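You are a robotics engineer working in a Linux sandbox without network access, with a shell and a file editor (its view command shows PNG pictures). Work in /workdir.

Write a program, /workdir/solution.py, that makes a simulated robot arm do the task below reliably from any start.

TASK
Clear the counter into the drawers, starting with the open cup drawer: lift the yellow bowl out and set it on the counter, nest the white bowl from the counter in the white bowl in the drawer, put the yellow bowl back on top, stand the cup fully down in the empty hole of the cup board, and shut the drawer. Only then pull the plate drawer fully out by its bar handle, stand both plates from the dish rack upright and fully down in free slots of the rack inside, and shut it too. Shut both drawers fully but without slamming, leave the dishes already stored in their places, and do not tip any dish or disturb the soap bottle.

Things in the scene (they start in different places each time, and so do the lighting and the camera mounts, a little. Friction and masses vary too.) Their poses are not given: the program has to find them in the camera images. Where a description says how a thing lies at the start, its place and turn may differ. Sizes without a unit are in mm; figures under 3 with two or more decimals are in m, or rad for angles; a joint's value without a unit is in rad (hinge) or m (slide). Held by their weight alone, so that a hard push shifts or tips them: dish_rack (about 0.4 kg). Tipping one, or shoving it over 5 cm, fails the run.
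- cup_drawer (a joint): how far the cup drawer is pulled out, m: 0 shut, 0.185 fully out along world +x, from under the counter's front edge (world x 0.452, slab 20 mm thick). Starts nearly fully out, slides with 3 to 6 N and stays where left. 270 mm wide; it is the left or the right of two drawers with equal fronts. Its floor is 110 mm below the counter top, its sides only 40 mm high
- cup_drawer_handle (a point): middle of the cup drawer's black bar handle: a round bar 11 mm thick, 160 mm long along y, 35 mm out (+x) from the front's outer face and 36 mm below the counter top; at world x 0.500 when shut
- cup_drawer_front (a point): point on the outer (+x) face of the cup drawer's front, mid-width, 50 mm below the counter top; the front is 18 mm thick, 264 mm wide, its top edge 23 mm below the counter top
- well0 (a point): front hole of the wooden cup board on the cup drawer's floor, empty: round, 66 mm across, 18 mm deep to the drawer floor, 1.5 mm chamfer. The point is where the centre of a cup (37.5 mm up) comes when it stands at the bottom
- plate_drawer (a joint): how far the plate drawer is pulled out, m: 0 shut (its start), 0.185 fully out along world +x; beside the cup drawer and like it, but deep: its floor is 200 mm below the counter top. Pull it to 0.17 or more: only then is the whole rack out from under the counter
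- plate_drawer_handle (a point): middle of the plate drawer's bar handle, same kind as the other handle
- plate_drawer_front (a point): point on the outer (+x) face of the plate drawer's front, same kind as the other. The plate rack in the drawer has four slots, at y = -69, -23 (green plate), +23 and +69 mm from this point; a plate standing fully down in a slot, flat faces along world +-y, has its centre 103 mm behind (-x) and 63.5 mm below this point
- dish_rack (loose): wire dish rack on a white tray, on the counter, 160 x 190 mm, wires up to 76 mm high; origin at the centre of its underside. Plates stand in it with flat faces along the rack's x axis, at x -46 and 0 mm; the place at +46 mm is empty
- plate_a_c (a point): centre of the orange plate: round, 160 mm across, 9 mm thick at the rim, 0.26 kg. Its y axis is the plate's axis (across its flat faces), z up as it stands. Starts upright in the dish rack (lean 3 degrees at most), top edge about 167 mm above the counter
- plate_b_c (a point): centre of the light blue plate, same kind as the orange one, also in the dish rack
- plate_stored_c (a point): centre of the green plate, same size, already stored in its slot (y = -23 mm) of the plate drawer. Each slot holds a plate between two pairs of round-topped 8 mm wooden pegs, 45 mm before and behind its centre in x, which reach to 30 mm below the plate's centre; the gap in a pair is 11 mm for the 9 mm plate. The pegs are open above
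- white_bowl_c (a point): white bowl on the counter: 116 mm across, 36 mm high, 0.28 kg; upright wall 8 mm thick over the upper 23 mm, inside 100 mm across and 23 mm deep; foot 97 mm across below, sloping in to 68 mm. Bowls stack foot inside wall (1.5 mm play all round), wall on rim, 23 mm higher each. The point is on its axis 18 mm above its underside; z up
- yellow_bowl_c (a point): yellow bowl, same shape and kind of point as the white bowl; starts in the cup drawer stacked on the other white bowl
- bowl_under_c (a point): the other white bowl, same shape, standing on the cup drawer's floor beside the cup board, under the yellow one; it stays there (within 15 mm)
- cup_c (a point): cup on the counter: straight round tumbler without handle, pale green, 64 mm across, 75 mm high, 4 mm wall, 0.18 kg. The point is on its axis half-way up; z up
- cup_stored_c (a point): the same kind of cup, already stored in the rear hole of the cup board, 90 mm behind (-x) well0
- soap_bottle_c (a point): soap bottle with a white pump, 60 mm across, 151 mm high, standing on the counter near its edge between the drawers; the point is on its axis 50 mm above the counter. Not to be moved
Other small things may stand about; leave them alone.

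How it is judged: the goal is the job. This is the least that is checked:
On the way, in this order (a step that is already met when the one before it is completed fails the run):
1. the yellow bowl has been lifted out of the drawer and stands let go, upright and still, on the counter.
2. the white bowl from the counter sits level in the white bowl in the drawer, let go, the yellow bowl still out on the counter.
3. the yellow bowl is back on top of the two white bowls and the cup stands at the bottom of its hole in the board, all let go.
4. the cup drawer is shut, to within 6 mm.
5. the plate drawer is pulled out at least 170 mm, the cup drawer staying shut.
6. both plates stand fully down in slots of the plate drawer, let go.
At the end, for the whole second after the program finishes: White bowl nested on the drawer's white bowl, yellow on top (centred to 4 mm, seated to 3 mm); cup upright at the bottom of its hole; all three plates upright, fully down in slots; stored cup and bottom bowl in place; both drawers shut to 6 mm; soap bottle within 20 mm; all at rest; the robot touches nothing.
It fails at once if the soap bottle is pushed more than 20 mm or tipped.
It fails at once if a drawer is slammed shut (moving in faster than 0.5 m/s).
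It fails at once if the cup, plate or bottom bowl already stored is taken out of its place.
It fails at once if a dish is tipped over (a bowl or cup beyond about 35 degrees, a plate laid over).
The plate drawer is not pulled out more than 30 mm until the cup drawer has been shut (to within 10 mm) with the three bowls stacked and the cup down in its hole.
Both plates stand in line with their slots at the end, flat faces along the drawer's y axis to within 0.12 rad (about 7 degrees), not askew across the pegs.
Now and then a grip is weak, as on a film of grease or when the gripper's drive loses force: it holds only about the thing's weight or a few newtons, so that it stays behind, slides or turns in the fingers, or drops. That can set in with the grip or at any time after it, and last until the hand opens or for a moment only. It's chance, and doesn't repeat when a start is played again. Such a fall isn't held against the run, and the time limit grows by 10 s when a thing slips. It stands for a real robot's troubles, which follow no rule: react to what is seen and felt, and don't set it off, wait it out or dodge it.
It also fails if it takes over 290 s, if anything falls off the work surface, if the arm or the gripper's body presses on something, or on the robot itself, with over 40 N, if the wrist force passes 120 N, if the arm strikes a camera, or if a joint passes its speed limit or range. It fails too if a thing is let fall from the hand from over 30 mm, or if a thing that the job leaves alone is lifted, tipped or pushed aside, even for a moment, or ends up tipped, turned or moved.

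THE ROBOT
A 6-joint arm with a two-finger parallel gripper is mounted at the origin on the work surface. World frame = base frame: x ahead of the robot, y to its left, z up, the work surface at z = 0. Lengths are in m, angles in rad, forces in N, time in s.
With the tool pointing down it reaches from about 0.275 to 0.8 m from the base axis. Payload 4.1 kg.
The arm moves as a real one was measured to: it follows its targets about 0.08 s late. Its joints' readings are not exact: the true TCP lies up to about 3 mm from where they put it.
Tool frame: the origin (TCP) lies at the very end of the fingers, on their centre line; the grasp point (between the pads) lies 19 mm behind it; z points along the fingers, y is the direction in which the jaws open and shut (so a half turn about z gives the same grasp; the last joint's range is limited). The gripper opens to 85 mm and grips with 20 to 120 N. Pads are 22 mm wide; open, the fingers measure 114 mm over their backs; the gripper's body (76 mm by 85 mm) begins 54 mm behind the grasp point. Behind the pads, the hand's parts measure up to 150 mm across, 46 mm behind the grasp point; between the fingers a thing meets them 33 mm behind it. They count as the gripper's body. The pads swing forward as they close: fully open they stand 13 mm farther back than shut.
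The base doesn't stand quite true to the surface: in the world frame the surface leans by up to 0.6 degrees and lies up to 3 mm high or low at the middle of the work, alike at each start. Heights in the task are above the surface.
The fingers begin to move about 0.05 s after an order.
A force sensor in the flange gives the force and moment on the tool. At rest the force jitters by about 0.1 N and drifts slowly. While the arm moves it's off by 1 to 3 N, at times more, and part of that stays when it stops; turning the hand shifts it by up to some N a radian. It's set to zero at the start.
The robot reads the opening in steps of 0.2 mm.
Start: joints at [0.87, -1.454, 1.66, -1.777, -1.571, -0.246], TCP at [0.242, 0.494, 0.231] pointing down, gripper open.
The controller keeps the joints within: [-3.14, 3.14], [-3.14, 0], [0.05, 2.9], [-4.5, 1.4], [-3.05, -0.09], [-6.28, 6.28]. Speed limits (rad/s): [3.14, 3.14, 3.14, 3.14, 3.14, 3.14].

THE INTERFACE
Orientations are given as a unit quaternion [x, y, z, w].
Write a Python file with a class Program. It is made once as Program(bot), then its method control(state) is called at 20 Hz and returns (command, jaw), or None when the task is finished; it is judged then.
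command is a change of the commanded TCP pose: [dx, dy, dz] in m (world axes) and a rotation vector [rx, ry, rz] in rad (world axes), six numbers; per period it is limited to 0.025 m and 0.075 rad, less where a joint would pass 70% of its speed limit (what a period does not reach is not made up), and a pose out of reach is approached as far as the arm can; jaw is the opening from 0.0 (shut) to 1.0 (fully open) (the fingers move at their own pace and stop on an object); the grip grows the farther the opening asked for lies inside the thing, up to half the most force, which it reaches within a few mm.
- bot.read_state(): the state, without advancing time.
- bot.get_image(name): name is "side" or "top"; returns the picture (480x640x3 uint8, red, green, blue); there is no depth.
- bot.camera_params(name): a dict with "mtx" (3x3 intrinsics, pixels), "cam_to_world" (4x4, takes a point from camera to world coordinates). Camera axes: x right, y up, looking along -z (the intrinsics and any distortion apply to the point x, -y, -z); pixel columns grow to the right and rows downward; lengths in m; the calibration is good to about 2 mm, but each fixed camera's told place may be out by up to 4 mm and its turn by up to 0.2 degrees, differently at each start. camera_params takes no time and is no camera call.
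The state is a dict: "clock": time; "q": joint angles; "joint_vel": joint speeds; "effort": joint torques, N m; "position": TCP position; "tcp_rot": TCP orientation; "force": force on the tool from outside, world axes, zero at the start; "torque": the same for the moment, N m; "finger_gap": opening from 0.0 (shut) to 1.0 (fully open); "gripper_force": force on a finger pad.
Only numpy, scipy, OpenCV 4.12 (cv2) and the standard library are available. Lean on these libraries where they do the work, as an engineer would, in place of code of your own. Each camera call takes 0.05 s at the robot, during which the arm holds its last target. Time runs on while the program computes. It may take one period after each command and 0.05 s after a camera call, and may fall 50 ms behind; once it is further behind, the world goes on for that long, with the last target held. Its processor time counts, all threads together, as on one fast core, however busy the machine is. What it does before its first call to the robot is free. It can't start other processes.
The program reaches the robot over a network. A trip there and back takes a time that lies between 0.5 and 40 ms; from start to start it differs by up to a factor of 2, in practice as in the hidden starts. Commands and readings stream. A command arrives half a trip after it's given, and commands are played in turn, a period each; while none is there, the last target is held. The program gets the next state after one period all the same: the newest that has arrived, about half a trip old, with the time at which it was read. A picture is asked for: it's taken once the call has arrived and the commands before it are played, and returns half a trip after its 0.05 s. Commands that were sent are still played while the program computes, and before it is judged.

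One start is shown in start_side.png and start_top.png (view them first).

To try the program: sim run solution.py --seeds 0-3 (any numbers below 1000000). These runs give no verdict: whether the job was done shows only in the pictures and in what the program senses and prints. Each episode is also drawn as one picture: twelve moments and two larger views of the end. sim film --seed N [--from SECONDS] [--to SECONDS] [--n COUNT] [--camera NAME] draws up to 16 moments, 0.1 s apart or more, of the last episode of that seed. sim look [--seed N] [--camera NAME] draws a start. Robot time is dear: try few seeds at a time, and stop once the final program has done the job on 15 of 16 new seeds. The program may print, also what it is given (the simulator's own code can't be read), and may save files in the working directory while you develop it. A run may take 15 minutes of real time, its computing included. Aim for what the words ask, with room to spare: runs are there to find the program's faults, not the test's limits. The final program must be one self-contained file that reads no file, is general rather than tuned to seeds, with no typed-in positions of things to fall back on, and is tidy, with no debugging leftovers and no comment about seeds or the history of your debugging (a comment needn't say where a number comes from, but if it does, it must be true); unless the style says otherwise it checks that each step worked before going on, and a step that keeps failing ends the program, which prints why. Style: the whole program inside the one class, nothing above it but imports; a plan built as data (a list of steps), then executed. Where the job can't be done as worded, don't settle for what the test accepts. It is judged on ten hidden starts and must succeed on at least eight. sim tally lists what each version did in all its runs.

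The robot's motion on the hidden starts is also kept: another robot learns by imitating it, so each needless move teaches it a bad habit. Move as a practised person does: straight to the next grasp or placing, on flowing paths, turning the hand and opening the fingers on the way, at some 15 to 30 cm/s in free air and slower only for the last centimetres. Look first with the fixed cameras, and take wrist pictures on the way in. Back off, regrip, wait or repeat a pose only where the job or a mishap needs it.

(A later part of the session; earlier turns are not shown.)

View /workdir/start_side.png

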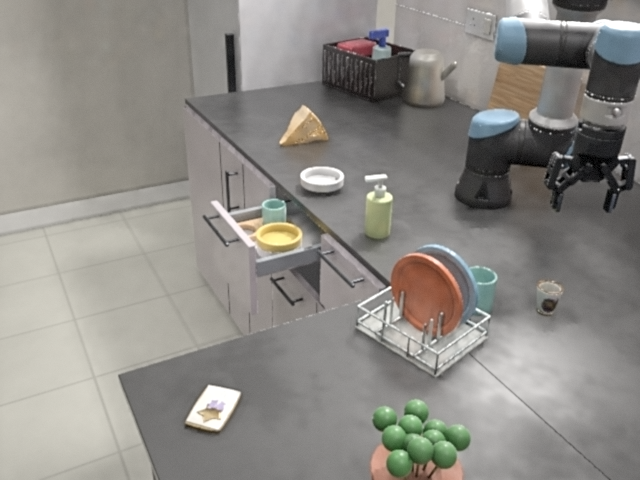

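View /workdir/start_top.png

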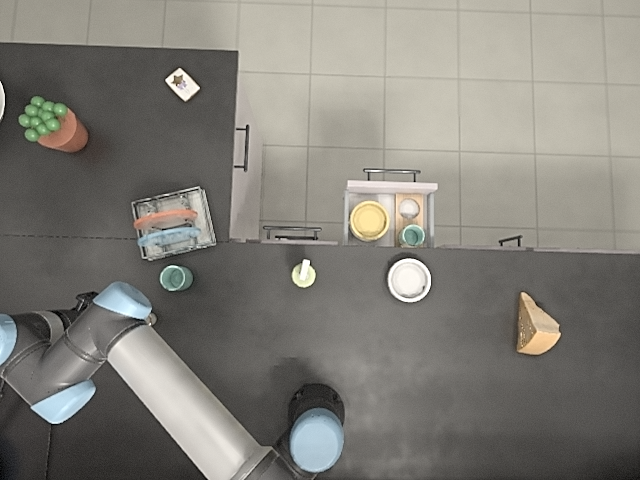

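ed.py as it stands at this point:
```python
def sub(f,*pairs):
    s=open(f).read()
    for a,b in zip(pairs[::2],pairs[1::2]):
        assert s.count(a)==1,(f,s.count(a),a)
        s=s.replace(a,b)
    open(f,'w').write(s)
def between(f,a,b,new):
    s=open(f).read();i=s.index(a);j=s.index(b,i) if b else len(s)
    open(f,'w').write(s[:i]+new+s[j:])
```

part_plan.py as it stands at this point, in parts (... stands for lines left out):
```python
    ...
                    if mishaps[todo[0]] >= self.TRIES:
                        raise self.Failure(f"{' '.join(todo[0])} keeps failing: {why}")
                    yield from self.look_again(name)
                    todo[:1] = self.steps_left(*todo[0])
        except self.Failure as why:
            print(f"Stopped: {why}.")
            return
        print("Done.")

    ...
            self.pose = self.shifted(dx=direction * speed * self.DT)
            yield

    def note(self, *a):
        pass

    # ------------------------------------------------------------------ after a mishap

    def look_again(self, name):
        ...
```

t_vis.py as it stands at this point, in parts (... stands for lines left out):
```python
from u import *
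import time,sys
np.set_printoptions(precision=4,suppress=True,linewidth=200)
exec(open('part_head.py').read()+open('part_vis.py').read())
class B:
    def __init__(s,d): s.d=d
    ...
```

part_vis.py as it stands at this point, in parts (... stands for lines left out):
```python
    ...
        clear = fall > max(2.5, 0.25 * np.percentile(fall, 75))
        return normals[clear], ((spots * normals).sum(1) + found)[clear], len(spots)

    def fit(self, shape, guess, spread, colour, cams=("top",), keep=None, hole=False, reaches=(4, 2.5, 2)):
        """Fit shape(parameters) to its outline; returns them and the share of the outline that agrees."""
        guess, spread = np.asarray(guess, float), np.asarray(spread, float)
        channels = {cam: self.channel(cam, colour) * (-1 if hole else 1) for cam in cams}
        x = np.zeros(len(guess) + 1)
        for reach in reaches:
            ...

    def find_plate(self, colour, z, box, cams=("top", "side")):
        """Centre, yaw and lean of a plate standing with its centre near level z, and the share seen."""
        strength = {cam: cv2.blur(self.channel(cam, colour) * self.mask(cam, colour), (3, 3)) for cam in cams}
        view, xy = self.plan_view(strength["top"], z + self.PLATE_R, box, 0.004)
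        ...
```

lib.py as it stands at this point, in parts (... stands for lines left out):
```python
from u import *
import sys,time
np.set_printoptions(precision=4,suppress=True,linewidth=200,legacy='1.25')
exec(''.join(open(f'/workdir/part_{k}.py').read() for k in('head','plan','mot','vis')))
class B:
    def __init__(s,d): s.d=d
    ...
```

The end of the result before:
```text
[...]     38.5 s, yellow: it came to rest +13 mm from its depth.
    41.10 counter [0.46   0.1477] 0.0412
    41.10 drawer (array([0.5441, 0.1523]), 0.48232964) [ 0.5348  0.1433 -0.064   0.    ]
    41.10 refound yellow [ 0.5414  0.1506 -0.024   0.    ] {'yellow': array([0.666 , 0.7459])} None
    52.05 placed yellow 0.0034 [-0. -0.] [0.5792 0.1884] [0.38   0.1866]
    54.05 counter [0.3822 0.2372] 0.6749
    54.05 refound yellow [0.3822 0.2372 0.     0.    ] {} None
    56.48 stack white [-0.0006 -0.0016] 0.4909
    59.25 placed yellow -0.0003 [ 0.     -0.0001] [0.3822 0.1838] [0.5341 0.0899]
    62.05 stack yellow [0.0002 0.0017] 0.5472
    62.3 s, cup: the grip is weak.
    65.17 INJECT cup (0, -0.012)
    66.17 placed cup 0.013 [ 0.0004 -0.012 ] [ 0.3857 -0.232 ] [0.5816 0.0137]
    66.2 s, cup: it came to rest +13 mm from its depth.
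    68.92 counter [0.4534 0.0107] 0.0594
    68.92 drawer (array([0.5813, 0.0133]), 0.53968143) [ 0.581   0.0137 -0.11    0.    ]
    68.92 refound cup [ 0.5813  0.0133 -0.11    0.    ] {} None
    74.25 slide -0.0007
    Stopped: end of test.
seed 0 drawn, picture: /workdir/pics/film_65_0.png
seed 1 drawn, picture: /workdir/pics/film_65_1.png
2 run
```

```bash
cd /workdir; python3 - <<'E'
from ed import *
sub('part_plan.py','''                    todo[:1] = self.steps_left(*todo[0])
''','''                    todo[:1] = self.steps_left(*todo[0])
                    if todo[0] == ("look_again", name):
                        todo.pop(0)
''')
sub('part_vis.py',', keep=None, hole=False, reaches',', keep=None, reaches','self.channel(cam, colour) * (-1 if hole else 1)','self.channel(cam, colour)')
E
cat > build.py <<'E'
import re
s=''.join(open(f'/workdir/part_{k}.py').read() for k in('head','plan','mot','vis'))
s=s.replace('    def note(self, *a):\n        pass\n\n','')
s=re.sub(r'^ *self\.note\(.*\)\n','',s,flags=re.M)
open('/workdir/solution.py','w').write(s.rstrip()+'\n')
E
python3 build.py; wc -l solution.py; awk 'length>120{print FILENAME": "FNR": "length}' solution.py; sed -n 1,420p solution.py
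```

```bash
cd /workdir; sed -n '421,$p' solution.py | head -c 29500
```

```text
1117 solution.py
solution.py: 764: 122
solution.py: 768: 129
solution.py: 802: 122
solution.py: 1041: 124
from collections import Counter
from functools import partial
from itertools import product

import cv2
import numpy as np
from scipy.ndimage import gaussian_filter1d, map_coordinates
from scipy.optimize import least_squares
from scipy.spatial import ConvexHull
from scipy.spatial.transform import Rotation


class Program:
    """Clears bowls, cup and plates into the two drawers.

    All work is planned in the counter's frame. The fixed cameras find the things by fitting their known
    shapes to outlines; placings are finished by touch. Each step of the plan is a generator that sets
    self.pose once per period and raises Mishap when it has not worked.
    """

    class Mishap(Exception):
        """A step did not work, but may be tried again: (thing concerned, why)."""

    class Failure(Exception):
        """The job cannot be carried on."""

    PLAN = [
        ("set_aside", "yellow"),
        ("put_away", "white"),
        ("put_away", "yellow"),
        ("put_away", "cup"),
        ("shut", "cup drawer"),
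        ("pull", "plate drawer"),
        ("put_away", "orange"),
        ("put_away", "blue"),
        ("shut", "plate drawer"),
        ("withdraw", "hand"),
    ]
    TRIES, SEAT_TRIES = 5, 7

    # The robot, and how the counter lies under it (measured by touching it at five places).
    DT = 0.05
    OPENING = 0.085
    FIRM = 48  # N on a pad; a sound grip gives 55 or more
    BUMP = 12  # N; a sudden rise at the wrist that stops a free move
    SENSOR_TO_TCP = 0.275
    COUNTER_LEAN, COUNTER_HEIGHT = (0.0089, -0.0022, 0.0), 0.0009
    SPEED, NEAR_SPEED, FEEL_SPEED, TOUCH_SPEED, ACCELERATION = 0.28, 0.08, 0.04, 0.012, 0.8
    METRIC = (1, 1, 1, 0.21, 0.21, 0.01)  # path length per unit of each part of a pose
    OUT_OF_VIEW = ((0.22, 0.44), (0.26, -0.38))  # where the arm hides neither the drawers nor the counter by them
    LOWEST = -0.075  # any lower, and the wrist would not clear the soap bottle
    # How much more the joint readings are out in x over the counter than over the cup's hole: at y = 0, and per m of y.
    READING_ERROR = (0.0017, 0.0012)
    SIDE_MARGIN, TOP_MARGIN = 0.018, 0.022

    # Furniture and dishes, m.
    EDGE_X = 0.452
    BAR_SHUT_X, BAR_Z, BAR_RADIUS, BAR_OUT = 0.500, -0.036, 0.0055, 0.035
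    TRAVEL, DRAWER_WIDTH, FRONT_TOP, FRONT_T = 0.185, 0.270, -0.023, 0.018
    CUP_FLOOR = -0.110
    BOWL_R, BOWL_H, BOWL_STEP = 0.058, 0.036, 0.023
    BOWL_WALL_R = 0.0534  # from the axis to midway between flat pads that pinch the curved wall
    CUP_R, CUP_H = 0.032, 0.075
    WELL_R, WELL_DEPTH, WELL_PITCH = 0.033, 0.018, 0.090
    SOAP_R, SOAP_BODY, SOAP_H = 0.030, 0.102, 0.151
    PLATE_R, PLATE_T = 0.080, 0.009
    RACK_PLATE_Z, SLOT_PLATE_Z, SLOT_BEHIND, SLOT_PITCH = 0.087, -0.1135, 0.103, 0.046
    BELOW = {"white": "under", "yellow": "white"}
    PLATES = ("orange", "blue")
    FREE_SLOTS = (1, 2, -1)  # pitches from the green plate, along +y

    # Search regions (x0, x1, y0, y1).
    COUNTER = (0.18, 0.45, -0.52, 0.55)
    DRAWERS = (0.455, 0.66, -0.42, 0.28)
    RACK_SIDE = (0.35, 0.78, 0.22, 0.62)

    # Per kind of dish: its height, how far the fingertips reach down it, the opening to approach it with,
    # its thickness between the pads, how far it sinks into its place, and how far below the TCP it meets that.
    GRIPS = {
        "bowl": dict(height=0.036, depth=0.017, opening=0.034, thickness=0.008, sink=0.013, lever=0.012),
        "cup": dict(height=0.075, depth=0.036, opening=0.085, thickness=0.064, sink=0.018, lever=0.039),
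        "plate": dict(height=0.160, depth=0.030, opening=0.032, thickness=0.009, sink=0.038, lever=0.090),
    }
    KINDS = {"yellow": "bowl", "white": "bowl", "under": "bowl", "cup": "cup", "stored cup": "cup",
             "orange": "plate", "blue": "plate", "green": "plate"}

    # Per colour: OpenCV hue range, least saturation, and the RGB weights that make it stand out.
    COLOURS = {
        "yellow": ((19, 29), 70, (0.5, 0.5, -1.0)),
        "soap": ((30, 48), 35, (0.0, 1.0, -1.0)),
        "green": ((50, 80), 30, (-0.7, 1.0, -0.3)),
        "cup": ((68, 92), 35, (-1.0, 1.0, 0.0)),
        "orange": ((2, 12), 45, (1.0, -1.0, 0.0)),
        "blue": ((94, 108), 35, (-1.0, 0.0, 1.0)),
        "wood": ((10, 18), 50, (1.0, 0.0, -1.0)),
        "white": (None, None, (0.3, 0.4, 0.3)),
    }

    def __init__(self, bot):
        self.bot = bot
        self.state = bot.read_state()
        self.lean = Rotation.from_rotvec(self.COUNTER_LEAN)
        self.cams = {}
        for name in ("top", "side"):
            params = bot.camera_params(name)
            pose = np.array(params["cam_to_world"], float)
            pose[:3, :3] = self.lean.inv().as_matrix() @ pose[:3, :3]
            pose[:3, 3] = self.on_counter(pose[:3, 3])
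            self.cams[name] = (np.array(params["mtx"], float), pose)
        self.images = {}

        self.sent_rotation = self.lean.inv() * Rotation.from_quat(self.state["tcp_rot"])
        self.sent_position = self.position
        across = self.sent_rotation.apply((1, 0, 0))
        self.pose = np.array([*self.position, np.arctan2(across[1], across[0]), 0.0, self.OPENING])
        self.wrenches = []
        self.weakened = False  # whether the present grip has been felt weak

        self.dishes = {}  # name: (x, y, level of its underside, yaw)
        self.bars = {}  # drawer: xy of the middle of its handle
        self.askew = {}  # name: direction of its high side, for a dish that has come to rest on something else
        self.soap = self.rack = self.held = self.stored_clearness = self.stored_to_well = None
        self.clutter = np.empty((0, 3))
        self.script = self.execute()

    def control(self, state):
        self.state = state
        self.wrenches = self.wrenches[-7:] + [np.append(state["force"], state["torque"])]
        if next(self.script, "finished") == "finished":
            return None
        rotation = self.orientation(*self.pose[3:5])
        command = self.lean.apply([self.pose[:3] - self.sent_position,
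                                   (rotation * self.sent_rotation.inv()).as_rotvec()])
        self.sent_position, self.sent_rotation = self.pose[:3].copy(), rotation
        return command.ravel(), float(np.clip(self.pose[5] / self.OPENING, 0, 1))

    # ------------------------------------------------------------------ the plan

    def execute(self):
        """Work through the plan; after a mishap, go back to the step concerned and see what it still needs."""
        todo, done, mishaps = list(self.PLAN), [], Counter()
        try:
            self.survey()
            while todo:
                try:
                    yield from getattr(self, todo[0][0])(todo[0][1])
                    done.append(todo.pop(0))
                except self.Mishap as mishap:
                    name, why = mishap.args
                    print(f"{self.state['clock']:.1f} s, {name}: {why}.")
                    while todo[0][1] != name:
                        todo.insert(0, done.pop())
                    mishaps[todo[0]] += 1
                    if mishaps[todo[0]] >= self.TRIES:
                        raise self.Failure(f"{' '.join(todo[0])} keeps failing: {why}")
                    yield from self.look_again(name)
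                    todo[:1] = self.steps_left(*todo[0])
                    if todo[0] == ("look_again", name):
                        todo.pop(0)
        except self.Failure as why:
            print(f"Stopped: {why}.")
            return
        print("Done.")

    def set_aside(self, name):
        yield from self.transfer(name, lambda: np.array([*self.free_spot(name), 0, 0]), 0.0)

    def put_away(self, name):
        yield from self.transfer(name, lambda: self.home_of(name), self.GRIPS[self.KINDS[name]]["sink"])

    def shut(self, drawer):
        """Push the drawer shut with the side of the closed fingers against its handle."""
        bar = self.bars[drawer]
        reach = self.BAR_RADIUS + 0.011
        y = np.clip(self.pose[1], bar[1] - 0.03, bar[1] + 0.03)
        ready = np.array([bar[0] + reach + 0.035, y, self.BAR_Z - 0.014, self.nearest_yaw(0), 0, 0])
        path = self.route(ready, rise=0.0, drop=0.03) + [ready - (0.028, 0, 0, 0, 0, 0)]
        yield from self.reach(drawer, path, slow_end=0.01, end_speed=self.FEEL_SPEED)
        short = yield from self.slide(self.BAR_SHUT_X + reach, -1)
        bar[0] = self.BAR_SHUT_X + max(short, 0)
        if short > 0.004:
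            yield from self.follow([self.shifted(dx=0.02)])
            raise self.Mishap(drawer, f"it stopped {short * 1000:.0f} mm short of shut")

    def pull(self, drawer):
        """Take the handle with one finger behind it, the wrist leaning clear of the counter, and pull."""
        bar, tilt, depth = self.bars[drawer], 0.26, 0.012
        fingers = np.array([-np.sin(tilt), 0, -np.cos(tilt), 0, 0, 0])
        grasp = np.array([*bar, self.BAR_Z, self.nearest_yaw(np.pi / 2), tilt, 0.028]) + depth * fingers
        path = self.route(grasp - 0.06 * fingers, rise=0.0, drop=0.0, first=self.shifted(dx=0.025, dz=0.04))
        yield from self.reach(drawer, path + [grasp], slow_end=0.025)
        yield from self.grip(drawer, 2 * self.BAR_RADIUS)
        out = self.BAR_SHUT_X + self.TRAVEL
        short = yield from self.slide(out + depth * fingers[0], +1)
        bar[0] = out - max(short, 0)
        yield from self.let_go(0.028)
        if abs(short) > 0.006:
            raise self.Mishap(drawer, "its end stop was not felt where it should be")

    def withdraw(self, _):
        yield from self.follow([self.shifted(dx=0.03, dz=0.01), self.shifted(dx=0.05, dz=0.08)])
        yield from self.wait(0.2)

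    def home_of(self, name):
        """Where a dish belongs, as (x, y, level, yaw)."""
        if self.KINDS[name] == "plate":
            slots = [self.dishes["green"] + (0, slot * self.SLOT_PITCH, 0, 0) for slot in self.FREE_SLOTS]
            other = next(self.dishes[plate] for plate in self.PLATES if plate != name)
            return next(slot for slot in slots if np.linalg.norm((slot - other)[:3]) > 0.7 * self.SLOT_PITCH)
        if name == "cup":
            return self.dishes["stored cup"] + (*self.stored_to_well, 0, 0)
        return self.dishes[self.BELOW[name]] + (0, 0, self.BOWL_STEP, 0)

    # ------------------------------------------------------------------ handling

    def transfer(self, name, place, sink):
        """Take a dish to place(), which is asked once the dish is in hand and the scene seen afresh."""
        kind = self.KINDS[name]
        grip = self.GRIPS[kind]
        grasp = self.choose_grasp(name)
        if self.room(grasp[None], self.obstacles(but=name, and_not=("under",)))[0] < -0.006:
            raise self.Failure(f"the hand has no room to take the {name}")
        yield from self.reach(name, self.route(grasp, rise=0.0, drop=grip["depth"] + 0.035), slow_end=grip["depth"])
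        if name in self.askew and kind == "bowl":
            yield from self.feel_for_bottom()
        yield from self.grip(name, grip["thickness"])
        self.glance(name)

        target = place()
        goal = self.hand_pose(name, target, 0.0 if kind == "bowl" else self.nearest_yaw(target[3]), 0.0)
        if kind == "cup" and sink:
            goal[0] += np.dot(self.READING_ERROR, (1, grasp[1]))
        hover = max(sink + 0.008, 0.018) if self.askew.pop(name, None) is None else 0.035
        yield from self.carry(name, goal + (0, 0, hover, 0, 0, 0))
        high = yield from self.seat(goal, sink)
        moved = self.position - goal[:3]
        self.dishes[name] = target + (*moved[:2], 0, 0)
        yield from self.let_go(grip["thickness"] + 0.018)
        if abs(high) > 0.004:
            raise self.Mishap(name, f"it came to rest {high * 1000:+.0f} mm from its depth")
        if kind == "plate":
            self.dishes["green"][1] += moved[1]

    def carry(self, name, hover):
        """Take the gripped dish to hover. If the grip weakens, set it down where that is possible and grip anew."""
        grip = self.GRIPS[self.KINDS[name]]
        origin, rise = self.pose.copy(), grip["sink"] + 0.04

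        def weak():
            return self.weakened and self.resting_place(origin) is not None

        for _ in range(self.TRIES):
            self.held = name
            outcome = yield from self.travel(self.route(hover, rise, drop=0.045), 0.02, self.FEEL_SPEED, weak)
            if outcome == "arrived" or outcome == "bumped" and np.linalg.norm(self.pose[:2] - hover[:2]) < 0.005:
                return
            if outcome == "bumped":
                rise = 0.07
                continue
            print(f"{self.state['clock']:.1f} s, {name}: the grip is weak.")
            origin = self.resting_place(origin)
            yield from self.put_down(origin)
            yield from self.grip(name, grip["thickness"])
        raise self.Failure(f"the {name} cannot be carried to its place")

    def resting_place(self, origin):
        """A hand pose below that stands the held dish where it came from or on free counter, if any."""
        strayed = np.linalg.norm((self.pose - origin)[[0, 1, 3]] * (1, 1, 0.1))
        if self.KINDS[self.held] == "plate":
            return origin if strayed < 0.03 else None
        if strayed < 0.012:
            return origin
        grip = self.GRIPS[self.KINDS[self.held]]
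        pose = self.pose.copy()
        pose[2] = grip["height"] - grip["depth"]
        offsets, radii = self.hand_discs(pose[None], self.held)
        discs, obstacles = pose[:3] + offsets[0], self.obstacles()
        near = self.distances(discs, obstacles) - radii[:, None] < 0.015
        blocked = (near & (obstacles[:, 5] > discs[:, 2:] + 0.001)).any()
        return pose if not blocked and discs[-1, 0] < self.EDGE_X - 0.04 else None

    def put_down(self, pose):
        """Stand the dish at pose, however far it has slid, and bring the opened fingers round it again."""
        grip = self.GRIPS[self.KINDS[self.held]]
        self.pose[2] = min(self.pose[2], self.position[2] + 0.003)
        height = max(self.pose[2] - pose[2], 0)
        above = [pose + (0, 0, z, 0, 0, 0) for z in (height, min(height, grip["depth"]))]
        yield from self.travel(above, 0.0, self.FEEL_SPEED)
        free = self.wrench(3)[2]
        while self.pose[2] > pose[2] and self.wrench(1)[2] - free < 4:
            self.check_hold()
            self.pose = self.shifted(dz=-min(self.FEEL_SPEED * self.DT, self.pose[2] - pose[2]))
            yield
        name = self.held
        yield from self.let_go(grip["opening"])
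        yield from self.reach(name, [np.append(pose[:5], self.pose[5])], slow_end=grip["depth"])

    def feel_for_bottom(self):
        """Go down slowly until the inner finger touches the bottom of a bowl, then lift clear of it."""
        yield from self.wait(0.2)
        free = self.wrench(3)[2]
        while self.wrench(1)[2] - free < 2.5 and self.pose[2] > self.LOWEST:
            self.pose = self.shifted(dz=-self.TOUCH_SPEED * self.DT)
            yield
        self.pose = self.shifted(dz=self.position[2] - self.pose[2] + 0.004)
        yield from self.wait(0.15)

    def hand_pose(self, name, dish, yaw, gap):
        """Where the hand is when it holds a dish that stands at (x, y, level)."""
        kind = self.KINDS[name]
        grip = self.GRIPS[kind]
        xy = dish[:2] - (self.BOWL_WALL_R * self.jaw_axis(yaw) if kind == "bowl" else 0)
        return np.array([*xy, dish[2] + grip["height"] - grip["depth"], yaw, 0.0, gap])

    def choose_grasp(self, name):
        """The grasp with room for the hand that needs the least turning; a bowl askew is taken by its high side."""
        dish, kind = self.dishes[name], self.KINDS[name]
        opening = self.GRIPS[kind]["opening"]
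        if kind == "plate":
            return self.hand_pose(name, dish, self.nearest_yaw(dish[3]), opening)
        yaws = np.arange(-12, 13) * np.pi / 12
        poses = np.array([self.hand_pose(name, dish, yaw, opening) for yaw in yaws])
        merit = np.minimum(self.room(poses, self.obstacles(but=name)), 0.008) - 0.003 * np.abs(yaws)
        if name in self.askew and kind == "bowl":
            deep = poses - (0, 0, 0.03, 0, 0, 0)
            obstacles = self.obstacles(but=name, and_not=("under", "white"))
            merit = (np.minimum(self.room(deep, obstacles), 0.006) - 0.0005 * np.abs(yaws)
                     - 0.004 * self.askew[name] @ self.jaw_axis(yaws))
        return poses[np.argmax(merit)]

    def room_at(self, name, spots):
        """Room that a dish would have at each spot on the counter, and leave for grasping it and the other bowl."""
        obstacles, opening = self.obstacles(but=name), self.GRIPS[self.KINDS[name]]["opening"]
        hands = np.array([self.hand_pose(name, np.append(spot, 0), 0.0, opening) for spot in spots])
        other_grasp = self.dishes["yellow" if name == "white" else "white"][:2] - (0, 0.07)
        return np.min([self.distances(spots, obstacles[obstacles[:, 5] > 0.001]).min(1) - self.BOWL_R,
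                       self.room(hands, obstacles),
                       np.linalg.norm(spots - other_grasp, axis=1) - self.BOWL_R - 0.03,
                       self.EDGE_X - self.BOWL_R + 0.02 - spots[:, 0]], 0)

    def free_spot(self, name):
        """A clear place on the counter, handy for the drawer and for the white bowl."""
        spots = np.mgrid[0.29:self.EDGE_X - self.BOWL_R:0.015, -0.42:0.42:0.015].reshape(2, -1).T
        room = self.room_at(name, spots)
        stack, white = self.dishes["under"][:2], self.dishes["white"][:2]
        behind_soap = (spots[:, 1] - self.soap[1]) * (stack[1] - self.soap[1]) < 0
        way = 3 * np.linalg.norm(spots - stack, axis=1) + np.linalg.norm(spots - white, axis=1) + 0.2 * behind_soap
        best = np.argmin(way + 50 * np.maximum(0.03 - room, 0))
        if room[best] < 0.01:
            raise self.Failure(f"there is no room on the counter for the {name}")
        return spots[best]

    def grip(self, name, thickness):
        """Close the fingers and check what they hold; a grip that feels weak is taken anew."""
        for _ in range(3):
            self.pose = self.shifted(gap=0.0)
            for _ in range(16):
                before = self.gap
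                yield
                if abs(self.gap - before) < 0.0005 and self.gap < thickness + 0.004:
                    break
            if abs(self.gap - thickness) > 0.004:
                raise self.Mishap(name, f"the fingers closed to {self.gap * 1000:.0f} mm")
            self.weakened = self.state["gripper_force"] < self.FIRM
            if not self.weakened:
                return
            yield from self.let_go(thickness + 0.018)
        raise self.Mishap(name, "the grip stays weak")

    def let_go(self, gap):
        self.pose = self.shifted(gap=gap)
        self.held = None
        for _ in range(12):
            yield
            if self.gap > gap - 0.008:
                break

    def check_hold(self):
        self.weakened |= self.state["gripper_force"] < self.FIRM
        if self.held and self.gap < self.GRIPS[self.KINDS[self.held]]["thickness"] - 0.005:
            name, self.held = self.held, None
            raise self.Mishap(name, "it slipped out of the hand")

    def seat(self, goal, sink):
        """Lower the held dish into its place by touch; returns how far above goal it comes to rest."""
        kind = self.KINDS[self.held]
        lever = self.SENSOR_TO_TCP + self.GRIPS[kind]["lever"]
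        axis = np.append(self.BOWL_WALL_R * self.jaw_axis(goal[3]) if kind == "bowl" else (0, 0), 0)
        free = self.wrench(3)
        for attempt in range(self.SEAT_TRIES):
            high = yield from self.lower(goal[2], sink, free, axis, lever)
            slid_down = self.weakened and (kind == "bowl" or high < sink - 0.003)
            if high < 0.004 or not sink or slid_down or attempt == self.SEAT_TRIES - 1:
                return high
            pressed = self.wrench(4)
            yield from self.follow([self.shifted(dz=self.position[2] - self.pose[2] + 0.0015)])
            yield from self.wait(0.3)
            free = self.wrench(3)
            force, moment = np.split(pressed - free, 2)
            moment = moment - np.cross(axis, force)
            caught = np.array([-moment[1], moment[0]]) - lever * force[:2]
            if kind == "plate":
                step = (0, goal[1] - self.pose[1] + 0.004 * (attempt // 2 + 1) * (-1) ** attempt)
            else:
                step = -0.002 * caught / np.linalg.norm(caught)
            yield from self.follow([self.shifted(*step)])
            yield from self.wait(0.15)
            if np.linalg.norm((self.wrench(1) - free)[3:5]) / lever > 2.5:
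                # Held from the side: it is in its place already, and has slid in the fingers.
                yield from self.follow([self.shifted(*np.negative(step))])
                return high

    def lower(self, level, sink, free, axis, lever):
        """Go down towards level, giving way sideways, until the dish is down or gets no further."""
        heights = []
        for _ in range(round(8 / self.DT)):
            self.check_hold()
            force, moment = np.split(self.wrench(1) - free, 2)
            moment = moment - np.cross(axis, force)
            high, lead = self.position[2] - level, self.position[2] - self.pose[2]
```

```text
            touching = force[2] > 4
            heights.append(high if touching else np.inf)
            if touching and (high < 0.002 or not sink) or high < -0.008:
                self.pose = self.shifted(dz=0.7 * lead)
                break
            if len(heights) > 6 and max(heights[-6:]) - high < 0.0004:
                break
            sideways = np.array([-moment[1], moment[0]]) / lever
            size = np.linalg.norm(sideways) + 1e-9
            guided = sink and not (self.held == "cup" and high > sink - 0.003)
            give = sideways / size * np.clip(0.00009 * (size - 0.4), 0, 0.0008 if guided else 0)
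            if touching:
                dz = np.clip(0.00002 * (force[2] - 10), -0.0003, 0.0004) + max(lead - 0.0012, 0)
            else:
                ahead = self.pose[2] - level
                if self.held == "cup" and ahead > sink - 0.004:
                    ahead -= sink
                dz = -self.DT * np.clip(4 * ahead, self.TOUCH_SPEED, self.FEEL_SPEED)
            self.pose = self.shifted(*give, dz)
            yield
        return high

    def slide(self, end, direction):
        """Move a drawer along x until it meets its stop; returns how far short of end that is."""
        free, start = self.wrench(4)[0], self.pose[0]
        while True:
            left = direction * (end - self.position[0])
            resistance = -direction * (self.wrench(1)[0] - free)
            if resistance > (13 if left < 0.006 else 35) or left < -0.012:
                self.pose = self.shifted(dx=0.7 * (self.position[0] - self.pose[0]))
                return left
            ahead = direction * (end - self.pose[0])
            speed = min(0.18, self.FEEL_SPEED + 3 * abs(self.pose[0] - start), max(4 * ahead, self.TOUCH_SPEED))
            self.pose = self.shifted(dx=direction * speed * self.DT)
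            yield

    # ------------------------------------------------------------------ after a mishap

    def look_again(self, name):
        """Free the hand, take the arm out of the view and find the thing anew."""
        if self.gap > 0.003 and self.pose[5] == 0:
            yield from self.let_go(min(self.gap + 0.018, self.OPENING))
        views = [np.array([*xy, 0.23, self.pose[3], 0, self.pose[5]]) for xy in self.OUT_OF_VIEW]
        view = min(views, key=lambda pose: np.linalg.norm(pose[:2] - self.pose[:2]))
        if (yield from self.travel(self.route(view, rise=0.06, drop=0.0))) != "arrived":
            raise self.Failure("the hand's way out is blocked")
        yield from self.wait(0.2)
        self.snap("top", "side")
        if name in self.bars:
            bar = self.bars[name]
            box = (self.BAR_SHUT_X - 0.005, self.BAR_SHUT_X + self.TRAVEL + 0.005, bar[1] - 0.01, bar[1] + 0.01)
            bar[0] = self.sure(f"{name}'s handle", self.find_bar(box), 0.1)[0]
        elif self.KINDS[name] == "plate":
            self.refind_plate(name)
        else:
            self.follow_cup_drawer()
            self.refind_round(name)

    def steps_left(self, step, name):
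        """What a step still needs, going by the last look."""
        if name in self.bars:
            end = self.BAR_SHUT_X + (self.TRAVEL if step == "pull" else 0)
            done = abs(self.bars[name][0] - end) < 0.003
        elif name in self.askew:
            return [(step, name)] if step == "set_aside" else [("set_aside", name), ("look_again", name), (step, name)]
        elif step == "set_aside":
            done = self.dishes[name][2] == 0 and self.room_at(name, self.dishes[name][None, :2])[0] > 0
        elif self.KINDS[name] == "plate":
            _, y, level, yaw = self.dishes[name] - self.dishes["green"]
            off_slot = min(abs(y - slot * self.SLOT_PITCH) for slot in self.FREE_SLOTS)
            done = abs(level) < 0.001 and off_slot < 0.008 and abs(np.sin(yaw)) < 0.07
        else:
            done = abs(self.dishes[name][2] - self.home_of(name)[2]) < 0.001
        return [] if done else [(step, name)]

    def refind_round(self, name):
        """Find a bowl or the cup after a mishap: on the counter, in the drawer, or askew on something else."""
        self.askew.pop(name, None)
        for other in {"yellow", "white", "cup"} - {name}:
            dish = self.dishes[other]
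            if dish[2] == 0:
                xy, clearness = self.find_rim(self.KINDS[other], dish[:2], 0.0, 0.03)
                if clearness > 0.33:
                    dish[:2] = xy

        kind = self.KINDS[name]
        twin = self.dishes[{"yellow": "white", "white": "yellow", "cup": "stored cup"}[name]]
        find = self.find_cup if kind == "cup" else partial(self.find_bowl, name)
        xy, clearness = find(0.0, self.COUNTER, twin)
        if clearness > 0.3 and xy[0] < self.EDGE_X - 0.005:
            others = self.obstacles(but=name)
            radius = self.BOWL_R if kind == "bowl" else self.CUP_R
            beneath = others[(self.distances(xy, others) < radius - 0.004) & (others[:, 5] > 0.001)]
            self.dishes[name] = np.array([*xy, 0, 0])
            if len(beneath):
                self.dishes[name][2] = beneath[:, 5].max() + (0.012 if kind == "bowl" else -self.BOWL_STEP)
                self.askew[name] = self.direction(xy, beneath[0, :2])
            return

        home = self.home_of("white" if name == "yellow" and twin[2] >= 0 else name)
        found = find(home[2], self.DRAWERS, twin if kind == "cup" else None)
        xy = self.sure(f"upright {name}", found, 0.17)
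        if np.linalg.norm(xy - home[:2]) < (0.004 if kind == "bowl" else 0.003):
            self.dishes[name] = np.array([*xy, home[2], 0])
            return
        if kind == "bowl":
            level, clear = home[2] + 0.015, 0.025
        elif np.linalg.norm(xy - self.dishes["yellow"][:2]) < self.BOWL_R:
            level, clear = self.dishes["yellow"][2] + self.BOWL_H - self.BOWL_STEP, 0.0
        else:
            level, clear = home[2] + self.WELL_DEPTH / 2, 0.0
        xy, _ = self.find_rim(kind, xy, level, 0.02)
        self.dishes[name] = np.array([*xy, level + clear, 0])
        self.askew[name] = self.direction(home[:2], xy)

    @staticmethod
    def direction(start, end):
        return (end - start) / (np.linalg.norm(end - start) + 1e-9)

    def refind_plate(self, name):
        """Find a plate after a mishap, standing in the dish rack or in the drawer."""
        green = self.dishes["green"] if "green" in self.dishes else None
        plate, seen = self.find_plate(name, self.RACK_PLATE_Z, self.around(self.rack, 0.1))
        z = self.RACK_PLATE_Z
        if seen < 0.45 and green is not None:
            z = self.SLOT_PLATE_Z
            plate, seen = self.find_plate(name, z, self.around(green + (0, self.SLOT_PITCH / 2, 0, 0), 0.12), ("top",))
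        self.dishes[name] = self.standing(self.sure(f"upright {name} plate", (plate, seen), 0.4), z)

    # ------------------------------------------------------------------ the scene

    def sure(self, what, found, least):
        value, clearness = found
        if clearness < least:
            raise self.Failure(f"the {what} cannot be found")
        return value

    def survey(self):
        """Find everything, before the arm moves."""
        self.snap("top", "side")
        self.align_top_camera()
        lower = self.CUP_FLOOR + self.BOWL_STEP
        stack = self.sure("yellow bowl", self.find_bowl("yellow", lower, self.DRAWERS), 0.2)
        white = self.sure("white bowl", self.find_bowl("white", 0.0, self.COUNTER), 0.3)
        cup = self.sure("cup", self.find_cup(0.0, self.COUNTER), 0.2)
        stored, self.stored_clearness = self.find_cup(self.CUP_FLOOR, self.DRAWERS)
        self.sure("stored cup", (stored, self.stored_clearness), 0.15)
        well = self.sure("empty hole", self.find_well(stored + (self.WELL_PITCH, 0)), 0.02)
        self.stored_to_well = np.mean([well - stored, (self.WELL_PITCH, 0)], 0)
        self.soap = self.sure("soap bottle", self.find_soap(self.COUNTER), 0.1)
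        self.dishes = {
            "yellow": np.array([*stack, lower, 0]),
            "under": np.array([*stack, self.CUP_FLOOR, 0]),
            "white": np.array([*white, 0, 0]),
            "cup": np.array([*cup, 0, 0]),
            "stored cup": np.array([*stored, self.CUP_FLOOR, 0]),
        }

        middle, out = (stack[1] + stored[1]) / 2, self.BAR_SHUT_X + self.TRAVEL
        found = self.find_bar((out - 0.04, out + 0.008, middle - 0.03, middle + 0.03))
        bar = self.sure("cup drawer's handle", found, 0.1)
        found = max((self.find_bar((self.BAR_SHUT_X - 0.005, self.BAR_SHUT_X + 0.005, y - 0.03, y + 0.03))
                     for y in bar[1] + (self.DRAWER_WIDTH + 0.01) * np.array([-1, 1]) if y < self.DRAWERS[3]),
                    key=lambda result: result[1])
        other = self.sure("plate drawer's handle", found, 0.1)
        self.bars = {"cup drawer": bar, "plate drawer": np.array([self.BAR_SHUT_X, other[1]])}

        self.align_side_camera([(self.cup_shape(cup, 0), "cup"), (self.bowl_shape(stack, lower), "yellow"),
                                (self.cylinder(self.soap, self.SOAP_R, 0, self.SOAP_BODY), "soap"),
                                (self.bowl_shape(white, 0), "white")])
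        for name in self.PLATES:
            plate = self.sure(f"{name} plate", self.find_plate(name, self.RACK_PLATE_Z, self.RACK_SIDE), 0.15)
            self.dishes[name] = self.standing(plate, self.RACK_PLATE_Z)
        self.rack = max((self.dishes[name] for name in self.PLATES), key=lambda plate: plate[0]).copy()
        self.clutter = self.find_clutter()

    def glance(self, gripped):
        """With a dish just gripped, take a top picture: check what was put away and see where this one goes."""
        self.snap("top")
        if self.KINDS[gripped] == "plate":
            self.follow_plate_drawer()
        elif gripped in self.askew:
            return
        elif self.pose[0] < self.EDGE_X:
            self.follow_cup_drawer()
            self.check_stack(gripped)
        elif self.KINDS[gripped] == "bowl":
            self.align_with_hand(gripped)

    def follow_cup_drawer(self):
        """The drawer may have crept: find its stored cup again and take the rest along."""
        stored = self.dishes["stored cup"]
        xy, clearness = self.find_rim("cup", stored[:2], stored[2], 0.02)
        if clearness > 0.8 * self.stored_clearness:
            creep = xy[0] - stored[0]
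            for place in [self.bars["cup drawer"]] + [dish for dish in self.dishes.values() if dish[2] < 0]:
                place[0] += creep

    def check_stack(self, gripped):
        """Find the top bowl of the stack again, and check that it sits centred on the one below."""
        name = {"white": "under", "yellow": "white", "cup": "yellow"}[gripped]
        bowl = self.dishes[name]
        if bowl[2] >= 0:
            return
        xy, clearness = self.find_rim("bowl", bowl[:2], bowl[2], 0.015)
        if clearness > 0.3:
            error = xy[1] - bowl[1]
            bowl[:2] = xy
            if name in self.BELOW:
                if np.linalg.norm(xy - self.dishes[self.BELOW[name]][:2]) > 0.007:
                    raise self.Mishap(name, "it sits off centre")
                self.correct_cameras(error)

    def follow_plate_drawer(self):
        """Check that the drawer is out, and place its slots from its front."""
        bar = self.bars["plate drawer"]
        if "green" not in self.dishes:
            xy, contrast = self.find_bar((self.BAR_SHUT_X, bar[0] + 0.01, bar[1] - 0.02, bar[1] + 0.02))
            if contrast < 0.1 or xy[0] < self.BAR_SHUT_X + self.TRAVEL - 0.01:
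                raise self.Mishap("plate drawer", "it is not seen fully out")
            bar[1] = self.find_middle(xy)
            self.dishes["green"] = np.array([bar[0] - self.BAR_OUT - self.SLOT_BEHIND, bar[1] - self.SLOT_PITCH / 2,
                                             self.SLOT_PLATE_Z - self.PLATE_R, 0])

    def standing(self, plate, z):
        """A fitted plate as (x, y, level, yaw): xy lies under the gripped edge, and yaw along the plate."""
        x, y, axis, lean = plate
        top = 0.8 * self.PLATE_R * np.sin(lean)
        return np.array([x + top * np.cos(axis), y + top * np.sin(axis), z - self.PLATE_R, axis - np.pi / 2])

    # ------------------------------------------------------------------ motion
    # A pose is (x, y, z, yaw, tilt, gap): yaw 0 has the jaws along y; tilt leans the wrist towards +x.

    @staticmethod
    def orientation(yaw, tilt):
        yaw, tilt = np.broadcast_arrays(yaw, tilt)
        return Rotation.from_euler("xzy", np.stack([np.full(yaw.shape, np.pi), yaw, tilt], -1))

    @staticmethod
    def jaw_axis(yaw):
        return np.array([-np.sin(yaw), np.cos(yaw)])

    def nearest_yaw(self, yaw, near=None):
        """The half turn of yaw that lies closest to near (by default the hand's)."""
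        near = self.pose[3] if near is None else near
        return near + (yaw - near + np.pi / 2) % np.pi - np.pi / 2

    def on_counter(self, point):
        return self.lean.inv().apply(np.asarray(point, float) - (0, 0, self.COUNTER_HEIGHT))

    @property
    def position(self):
        return self.on_counter(self.state["position"])

    @property
    def gap(self):
        return self.state["finger_gap"] * self.OPENING

    def wrench(self, count):
        """Mean force and moment over the last readings."""
        return np.mean(self.wrenches[-count:], 0)

    def shifted(self, dx=0.0, dy=0.0, dz=0.0, gap=None):
        pose = self.pose + (dx, dy, dz, 0, 0, 0)
        pose[5] = pose[5] if gap is None else gap
        return pose

    def wait(self, seconds):
        for _ in range(round(seconds / self.DT)):
            yield

    def trajectory(self, waypoints, slow_end, end_speed):
        """Poses, one per period, along the waypoints with their corners rounded."""
        def resample(path):
            steps = np.diff(path, axis=0) * self.METRIC
            run = np.append(0, np.cumsum(np.linalg.norm(steps, axis=1) + 1e-9))
            s, ds = np.linspace(0, run[-1], max(8, round(run[-1] / 0.002)), retstep=True)
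            return np.column_stack([np.interp(s, run, column) for column in path.T]), s, ds

        path, s, ds = resample(np.vstack([self.pose, *waypoints]))
        if s[-1] < 0.0005:
            return path[-1:]
        sigma = min(0.022 / ds, len(s) / 5)
        pad = int(4 * sigma) + 1
        padded = np.pad(path, ((pad, pad), (0, 0)), "reflect", reflect_type="odd")
        path, s, ds = resample(gaussian_filter1d(padded, sigma, axis=0)[pad:-pad])

        bend = np.linalg.norm(np.gradient(np.gradient(path[:, :3], ds, axis=0), ds, axis=0), axis=1)
        v2 = np.minimum(self.SPEED ** 2, 1.3 * self.ACCELERATION / (bend + 1e-6))
        v2 = np.minimum(v2, np.interp(s[-1] - s, (slow_end / 2, slow_end + 1e-6, slow_end + 0.05),
                                      (max(end_speed, 0.06) ** 2, self.NEAR_SPEED ** 2, self.SPEED ** 2))) \
            if slow_end else v2
        v2[[0, -1]] = 0, end_speed ** 2
        ramp = 2 * self.ACCELERATION * s
        v2 = np.minimum.accumulate(v2 - ramp) + ramp
        v = np.sqrt(np.abs(np.minimum.accumulate((v2 + ramp)[::-1])[::-1] - ramp))
        clock = np.append(0, np.cumsum(2 * ds / (v[1:] + v[:-1])))
        ticks = np.linspace(0, clock[-1], int(np.ceil(clock[-1] / self.DT)) + 1)[1:]
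        return np.column_stack([np.interp(ticks, clock, column) for column in path.T])

    def follow(self, waypoints):
        for self.pose in self.trajectory(waypoints, 0.0, 0.0):
            yield

    def travel(self, waypoints, slow_end=0.0, end_speed=0.0, stop=None):
        """Move through free air; ends "arrived", "stopped" by stop(), or "bumped" and drawn back a little."""
        past = [self.pose]
        for pose in self.trajectory(waypoints, slow_end, end_speed):
            self.check_hold()
            if stop and stop():
                return "stopped"
            if len(past) > 8 and np.linalg.norm(self.wrenches[-1][:3] - self.wrenches[-4][:3]) > self.BUMP:
                for self.pose in past[-3:-8:-2]:
                    yield
                yield from self.wait(0.35)
                return "bumped"
            self.pose = pose
            past.append(pose)
            yield
        return "arrived"

    def reach(self, name, waypoints, slow_end, end_speed=0.0):
        if (yield from self.travel(waypoints, slow_end, end_speed)) != "arrived":
            raise self.Mishap(name, "the hand met something on the way to it")

    # ------------------------------------------------------------------ keeping clear

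    def obstacles(self, but=None, and_not=()):
        """Everything to keep clear of, as upright capsules (ax, ay, bx, by, radius, top)."""
        def capsule(centre, yaw, half, radius, top):
            along = half * np.array([np.cos(yaw), np.sin(yaw)])
            return (*(centre[:2] - along), *(centre[:2] + along), radius, top)

        left = max(bar[1] for bar in self.bars.values()) + self.DRAWER_WIDTH / 2 + 0.03
        found = [capsule(np.array([self.EDGE_X - 1, 0]), np.pi / 2, 2, 1, 0.0),
                 capsule(np.array([0, left + 1]), 0, 2, 1, 0.0),
                 capsule(self.soap, 0, 0, self.SOAP_R, 0.11),
                 capsule(self.soap, 0, 0, self.SOAP_R + 0.012, self.SOAP_H)]
        for bar in self.bars.values():
            front = bar - (self.BAR_OUT + self.FRONT_T / 2, 0)
            found.append(capsule(front, np.pi / 2, self.DRAWER_WIDTH / 2, self.FRONT_T / 2, self.FRONT_TOP))
            found.append(capsule(bar, np.pi / 2, 0.08, self.BAR_RADIUS, self.BAR_Z + self.BAR_RADIUS))
        for offset in (-0.06, -0.02, 0.02, 0.06):
            found.append(capsule(self.rack[:2] + offset * self.jaw_axis(self.rack[3]), self.rack[3], 0.082, 0.022, 0.076))
        for name, dish in self.dishes.items():
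            kind = self.KINDS[name]
            top = dish[2] + self.GRIPS[kind]["height"]
            if name in (but, self.held, *and_not) or dish[2] < 0 and self.bars[self.drawer_of(name)][0] < self.BAR_SHUT_X + 0.02:
                continue
            if kind == "plate":
                found += [capsule(dish, dish[3], half, self.PLATE_T / 2, top - down)
                          for half, down in ((0.045, 0.0), (0.065, 0.014), (0.078, 0.034))]
            else:
                found.append(capsule(dish, 0, 0, self.BOWL_R if kind == "bowl" else self.CUP_R, top))
        return np.array(found + [(x, y, x, y, 0.01, top) for x, y, top in self.clutter])

    def drawer_of(self, name):
        return "plate drawer" if self.KINDS[name] == "plate" else "cup drawer"

    @staticmethod
    def distances(xy, obstacles):
        """Distance in plan from each point to each obstacle."""
        ax, ay, bx, by, radius, _ = obstacles.T
        dx, dy = xy[..., :1] - ax, xy[..., 1:2] - ay
        along = np.clip((dx * (bx - ax) + dy * (by - ay)) / ((bx - ax) ** 2 + (by - ay) ** 2 + 1e-12), 0, 1)
        return np.hypot(dx - along * (bx - ax), dy - along * (by - ay)) - radius

    def hand_discs(self, poses, load):
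        """The hand and its load as level discs: their centres relative to the TCP, and their radii."""
        half = poses[:, 5].max() / 2 if load is None else self.GRIPS[self.KINDS[load]]["thickness"] / 2
        discs = [(0, 0, 0.07, 0.048)]
        for side in (-1, 1):
            discs += [(0, side * (half + 0.004), 0.0, 0.012), (0, side * (half + 0.012), 0.035, 0.02),
                      (0, side * 0.05, 0.065, 0.025)]
        if load:
            kind = self.KINDS[load]
            bottom = self.GRIPS[kind]["depth"] - self.GRIPS[kind]["height"]
            if kind == "plate":
                discs += [(side * along, 0, bottom + up, 0.006) for side in (-1, 1)
                          for along, up in ((0.012, 0.0), (0.036, 0.004), (0.058, 0.016), (0.074, 0.036))]
            else:
                discs.append((0, self.BOWL_WALL_R, bottom, self.BOWL_R) if kind == "bowl" else (0, 0, bottom, self.CUP_R))
        discs = np.array(discs)
        turns = self.orientation(poses[:, 3], poses[:, 4]).as_matrix()
        return np.einsum("nij,kj->nki", turns, discs[:, :3] * (1, -1, -1)), discs[:, 3]

    def room(self, poses, obstacles):
        """Sideways room that the empty hand has at each pose."""
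        offsets, radii = self.hand_discs(poses, None)
        centres = poses[:, None, :3] + offsets
        apart = self.distances(centres, obstacles) - radii[:, None]
        return np.where(centres[..., 2:] < obstacles[:, 5] + 0.005, apart, 1.0).min((1, 2))

    def route(self, goal, rise, drop, first=None):
        """Waypoints of the shortest clear arc to goal that leaves upwards by rise and comes down by drop."""
        start = self.pose if first is None else first
        line = goal - start
        length = np.linalg.norm(line[:2])
        normal = np.array([-line[1], line[0]]) / (length + 1e-9)
        obstacles = self.obstacles()
        s = np.linspace(0, 1, max(5, round(length / 0.015)))
        obstacles = obstacles[self.distances(start[:2] + s[:, None] * line[:2], obstacles).min(0) < 0.25]
        bows = [(0.0, 1.0)] + [(width, skew) for width in (0.04, -0.04, 0.08, -0.08, 0.12, -0.12)
                               for skew in (0.6, 1.0, 1.6) if abs(width) < 0.4 * length]
        turn_starts = (0.0, 0.3, 0.5) if self.held and abs(line[3]) > 0.5 else (0.0,)
        best = (np.inf, None)
        for (width, skew), turn_start in product(bows, turn_starts):
            poses = start + s[:, None] * line
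            poses[:, 3] = np.interp(s, (turn_start, 1), (start[3], goal[3]))
            poses[:, :2] += width * np.sin(np.pi * s ** skew)[:, None] * normal
            offsets, radii = self.hand_discs(poses, self.held)
            apart = self.distances(poses[:, None, :2] + offsets[..., :2], obstacles) - radii[:, None]
            ends = apart[[0, -1]]
            margin = np.where(ends > 0, np.minimum(0.8 * ends, self.SIDE_MARGIN), self.SIDE_MARGIN).min(0)
            need = np.where(apart < margin, obstacles[:, 5] + self.TOP_MARGIN - offsets[..., 2:], -0.1).max((1, 2))
            need[[0, -1]] = np.maximum(need[[0, -1]], (start[2] + rise, goal[2] + drop))
            corners = ConvexHull(np.column_stack([np.append(s, (0, 1)), np.append(need, (-1, -1))])).vertices
            corners = np.sort(corners[corners < len(s)])
            poses[:, 2] = np.interp(s, s[corners], need[corners])
            way = np.linalg.norm(np.diff(np.vstack([start, poses, goal]), axis=0) * self.METRIC, axis=1).sum()
            cost = way + 10 * max(0.29 - np.linalg.norm(poses[:, :2], axis=1).min(), 0)
            if cost < best[0]:
                best = (cost, poses)
        return [start, *best[1], goal]

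    # ------------------------------------------------------------------ cameras

    def snap(self, *names):
        """Take white-balanced pictures."""
        for name in names:
            image = self.bot.get_image(name).astype(np.float32)
            sample = image[::8, ::8].reshape(-1, 3) + 1.0
            self.images[name] = image / np.median(sample / sample.mean(1, keepdims=True), 0).astype(np.float32)

    def project(self, cam, points):
        matrix, pose = self.cams[cam]
        h = ((np.asarray(points) - pose[:3, 3]) @ pose[:3, :3] * (1, -1, -1)) @ matrix.T
        return h[..., :2] / h[..., 2:]

    def channel(self, cam, colour):
        return self.images[cam] @ np.float32(self.COLOURS[colour][2])

    def mask(self, cam, colour):
        (low, high), saturation, _ = self.COLOURS[colour]
        hsv = cv2.cvtColor(cv2.convertScaleAbs(self.images[cam]), cv2.COLOR_RGB2HSV)
        return cv2.inRange(hsv, (low, saturation, 50), (high, 255, 255)).astype(np.float32) / 255

    def plan_view(self, image, z, box, step):
        """Resample a top picture on the level z over box (x0, x1, y0, y1); also returns each cell's xy."""
        xy = np.stack(np.meshgrid(np.arange(box[0], box[1], step), np.arange(box[2], box[3], step),
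                                  indexing="ij"), -1)
        uv = self.project("top", np.dstack([xy, np.full(xy.shape[:2], z)]))
        return cv2.remap(image, uv.astype(np.float32), None, cv2.INTER_LINEAR), xy

    @staticmethod
    def sample(image, uv):
        return map_coordinates(image, [uv[..., 1], uv[..., 0]], order=1, mode="nearest")

    @staticmethod
    def steepest_fall(profiles, offsets):
        """Where each profile falls most steeply, and by how much per unit of offset."""
        step = offsets[1] - offsets[0]
        fall = cv2.GaussianBlur(-np.gradient(profiles, step, axis=1), (9, 1), 1.5)
        k = fall.argmax(1)
        inside = (k > 0) & (k < len(offsets) - 1)
        k = np.clip(k, 1, len(offsets) - 2)
        a, b, c = (fall[np.arange(len(k)), k + i] for i in (-1, 0, 1))
        shift = np.clip(0.5 * (a - c) / np.minimum(a - 2 * b + c, -1e-6), -1, 1)
        return offsets[k] + shift * step, b * inside

    # ------------------------------------------------------------------ shapes and fitting

    @staticmethod
    def cylinder(xy, radius, *levels):
        turn = np.linspace(0, 2 * np.pi, 60, endpoint=False)
        ring = np.column_stack([xy[0] + radius * np.cos(turn), xy[1] + radius * np.sin(turn)])
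        return np.vstack([np.column_stack([ring, np.full(len(ring), z)]) for z in levels])

    def bowl_shape(self, xy, base):
        rim = base + self.BOWL_H
        return self.cylinder(xy, self.BOWL_R, rim - self.BOWL_STEP, rim)

    def cup_shape(self, xy, base):
        return self.cylinder(xy, self.CUP_R, base, base + self.CUP_H)

    def plate_shape(self, centre, yaw, lean):
        """Rim of a standing plate whose axis points along yaw."""
        disc = self.cylinder((0, 0), self.PLATE_R, -self.PLATE_T / 2, self.PLATE_T / 2)[:, ::-1]
        return Rotation.from_euler("yz", (lean, yaw)).apply(disc) + centre

    def outline(self, cam, channel, points, reach, keep=None):
        """Find the edge near a convex shape's outline: the normals, and how far along them the edge lies."""
        uv = self.project(cam, points)
        hull = cv2.convexHull(uv.astype(np.float32), returnPoints=False)[:, 0]
        start, side = uv[hull], uv[np.roll(hull, -1)] - uv[hull]
        length = np.linalg.norm(side, axis=1) + 1e-9
        run = np.cumsum(length)
        along = np.arange(0.5, run[-1], 1.5)
        k = np.searchsorted(run, along)
        spots = start[k] + side[k] * (1 - (run[k] - along) / length[k])[:, None]
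        normals = side[k][:, ::-1] * (1, -1) / length[k, None]
        if keep is not None:
            kept = keep(points[hull[k]])
            spots, normals = spots[kept], normals[kept]
        offsets = np.arange(-reach, reach + 0.01, 0.33)
        found, fall = self.steepest_fall(
            self.sample(channel, spots[:, None] + normals[:, None] * offsets[:, None]), offsets)
        clear = fall > max(2.5, 0.25 * np.percentile(fall, 75))
        return normals[clear], ((spots * normals).sum(1) + found)[clear], len(spots)

    def fit(self, shape, guess, spread, colour, cams=("top",), keep=None, reaches=(4, 2.5, 2)):
        """Fit shape(parameters) to its outline; returns them and the share of the outline that agrees."""
        guess, spread = np.asarray(guess, float), np.asarray(spread, float)
        channels = {cam: self.channel(cam, colour) for cam in cams}
        x = np.zeros(len(guess) + 1)
        for reach in reaches:
            points = shape(guess + x[:-1] * spread)
            edges = {cam: self.outline(cam, channels[cam], points, reach, keep) for cam in cams}

            def misfit(x):
                points = shape(guess + x[:-1] * spread)
                blur = 0.1 * x[-1]
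                return np.concatenate([(self.project(cam, points) @ normals.T).max(0) + blur - where
                                       for cam, (normals, where, _) in edges.items()] + [0.3 * x])

            loss = "cauchy" if reach == reaches[-1] else "soft_l1"
            x = least_squares(misfit, x, loss=loss, f_scale=0.6, max_nfev=25, ftol=1e-3).x
        agreeing = (np.abs(misfit(x)[:-len(x)]) < 0.8).sum()
        return guess + x[:-1] * spread, agreeing / sum(count for _, _, count in edges.values())

    # ------------------------------------------------------------------ finding things

    @staticmethod
    def around(xy, reach):
        return xy[0] - reach, xy[0] + reach, xy[1] - reach, xy[1] + reach

    @staticmethod
    def best_cell(score, xy, z, avoid):
        """The middle of the best-scoring cells, leaving out those about a dish (x, y, level, ...) to avoid."""
        if avoid is not None and (avoid[2] < 0) == (z < 0):
            score = np.where(np.linalg.norm(xy - avoid[:2], axis=-1) < 0.045, score.min(), score)
        peak = xy.reshape(-1, 2)[score.argmax()]
        return xy[(score >= 0.97 * score.max()) & (np.linalg.norm(xy - peak, axis=-1) < 0.02)].mean(0)

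    def blob(self, colour, radius, z, box, avoid=None):
        """Centre of the disc on level z that is fullest of the colour."""
        step = 0.003
        view, xy = self.plan_view(self.mask("top", colour), z, np.add(box, radius * np.array([-1, 1, -1, 1])), step)
        half = round(radius / step)
        disc = cv2.getStructuringElement(cv2.MORPH_ELLIPSE, (2 * half + 1,) * 2)
        score = np.maximum(cv2.filter2D(view, -1, disc / disc.sum()), 0)
        return self.best_cell(score[half:-half, half:-half], xy[half:-half, half:-half], z, avoid)
```

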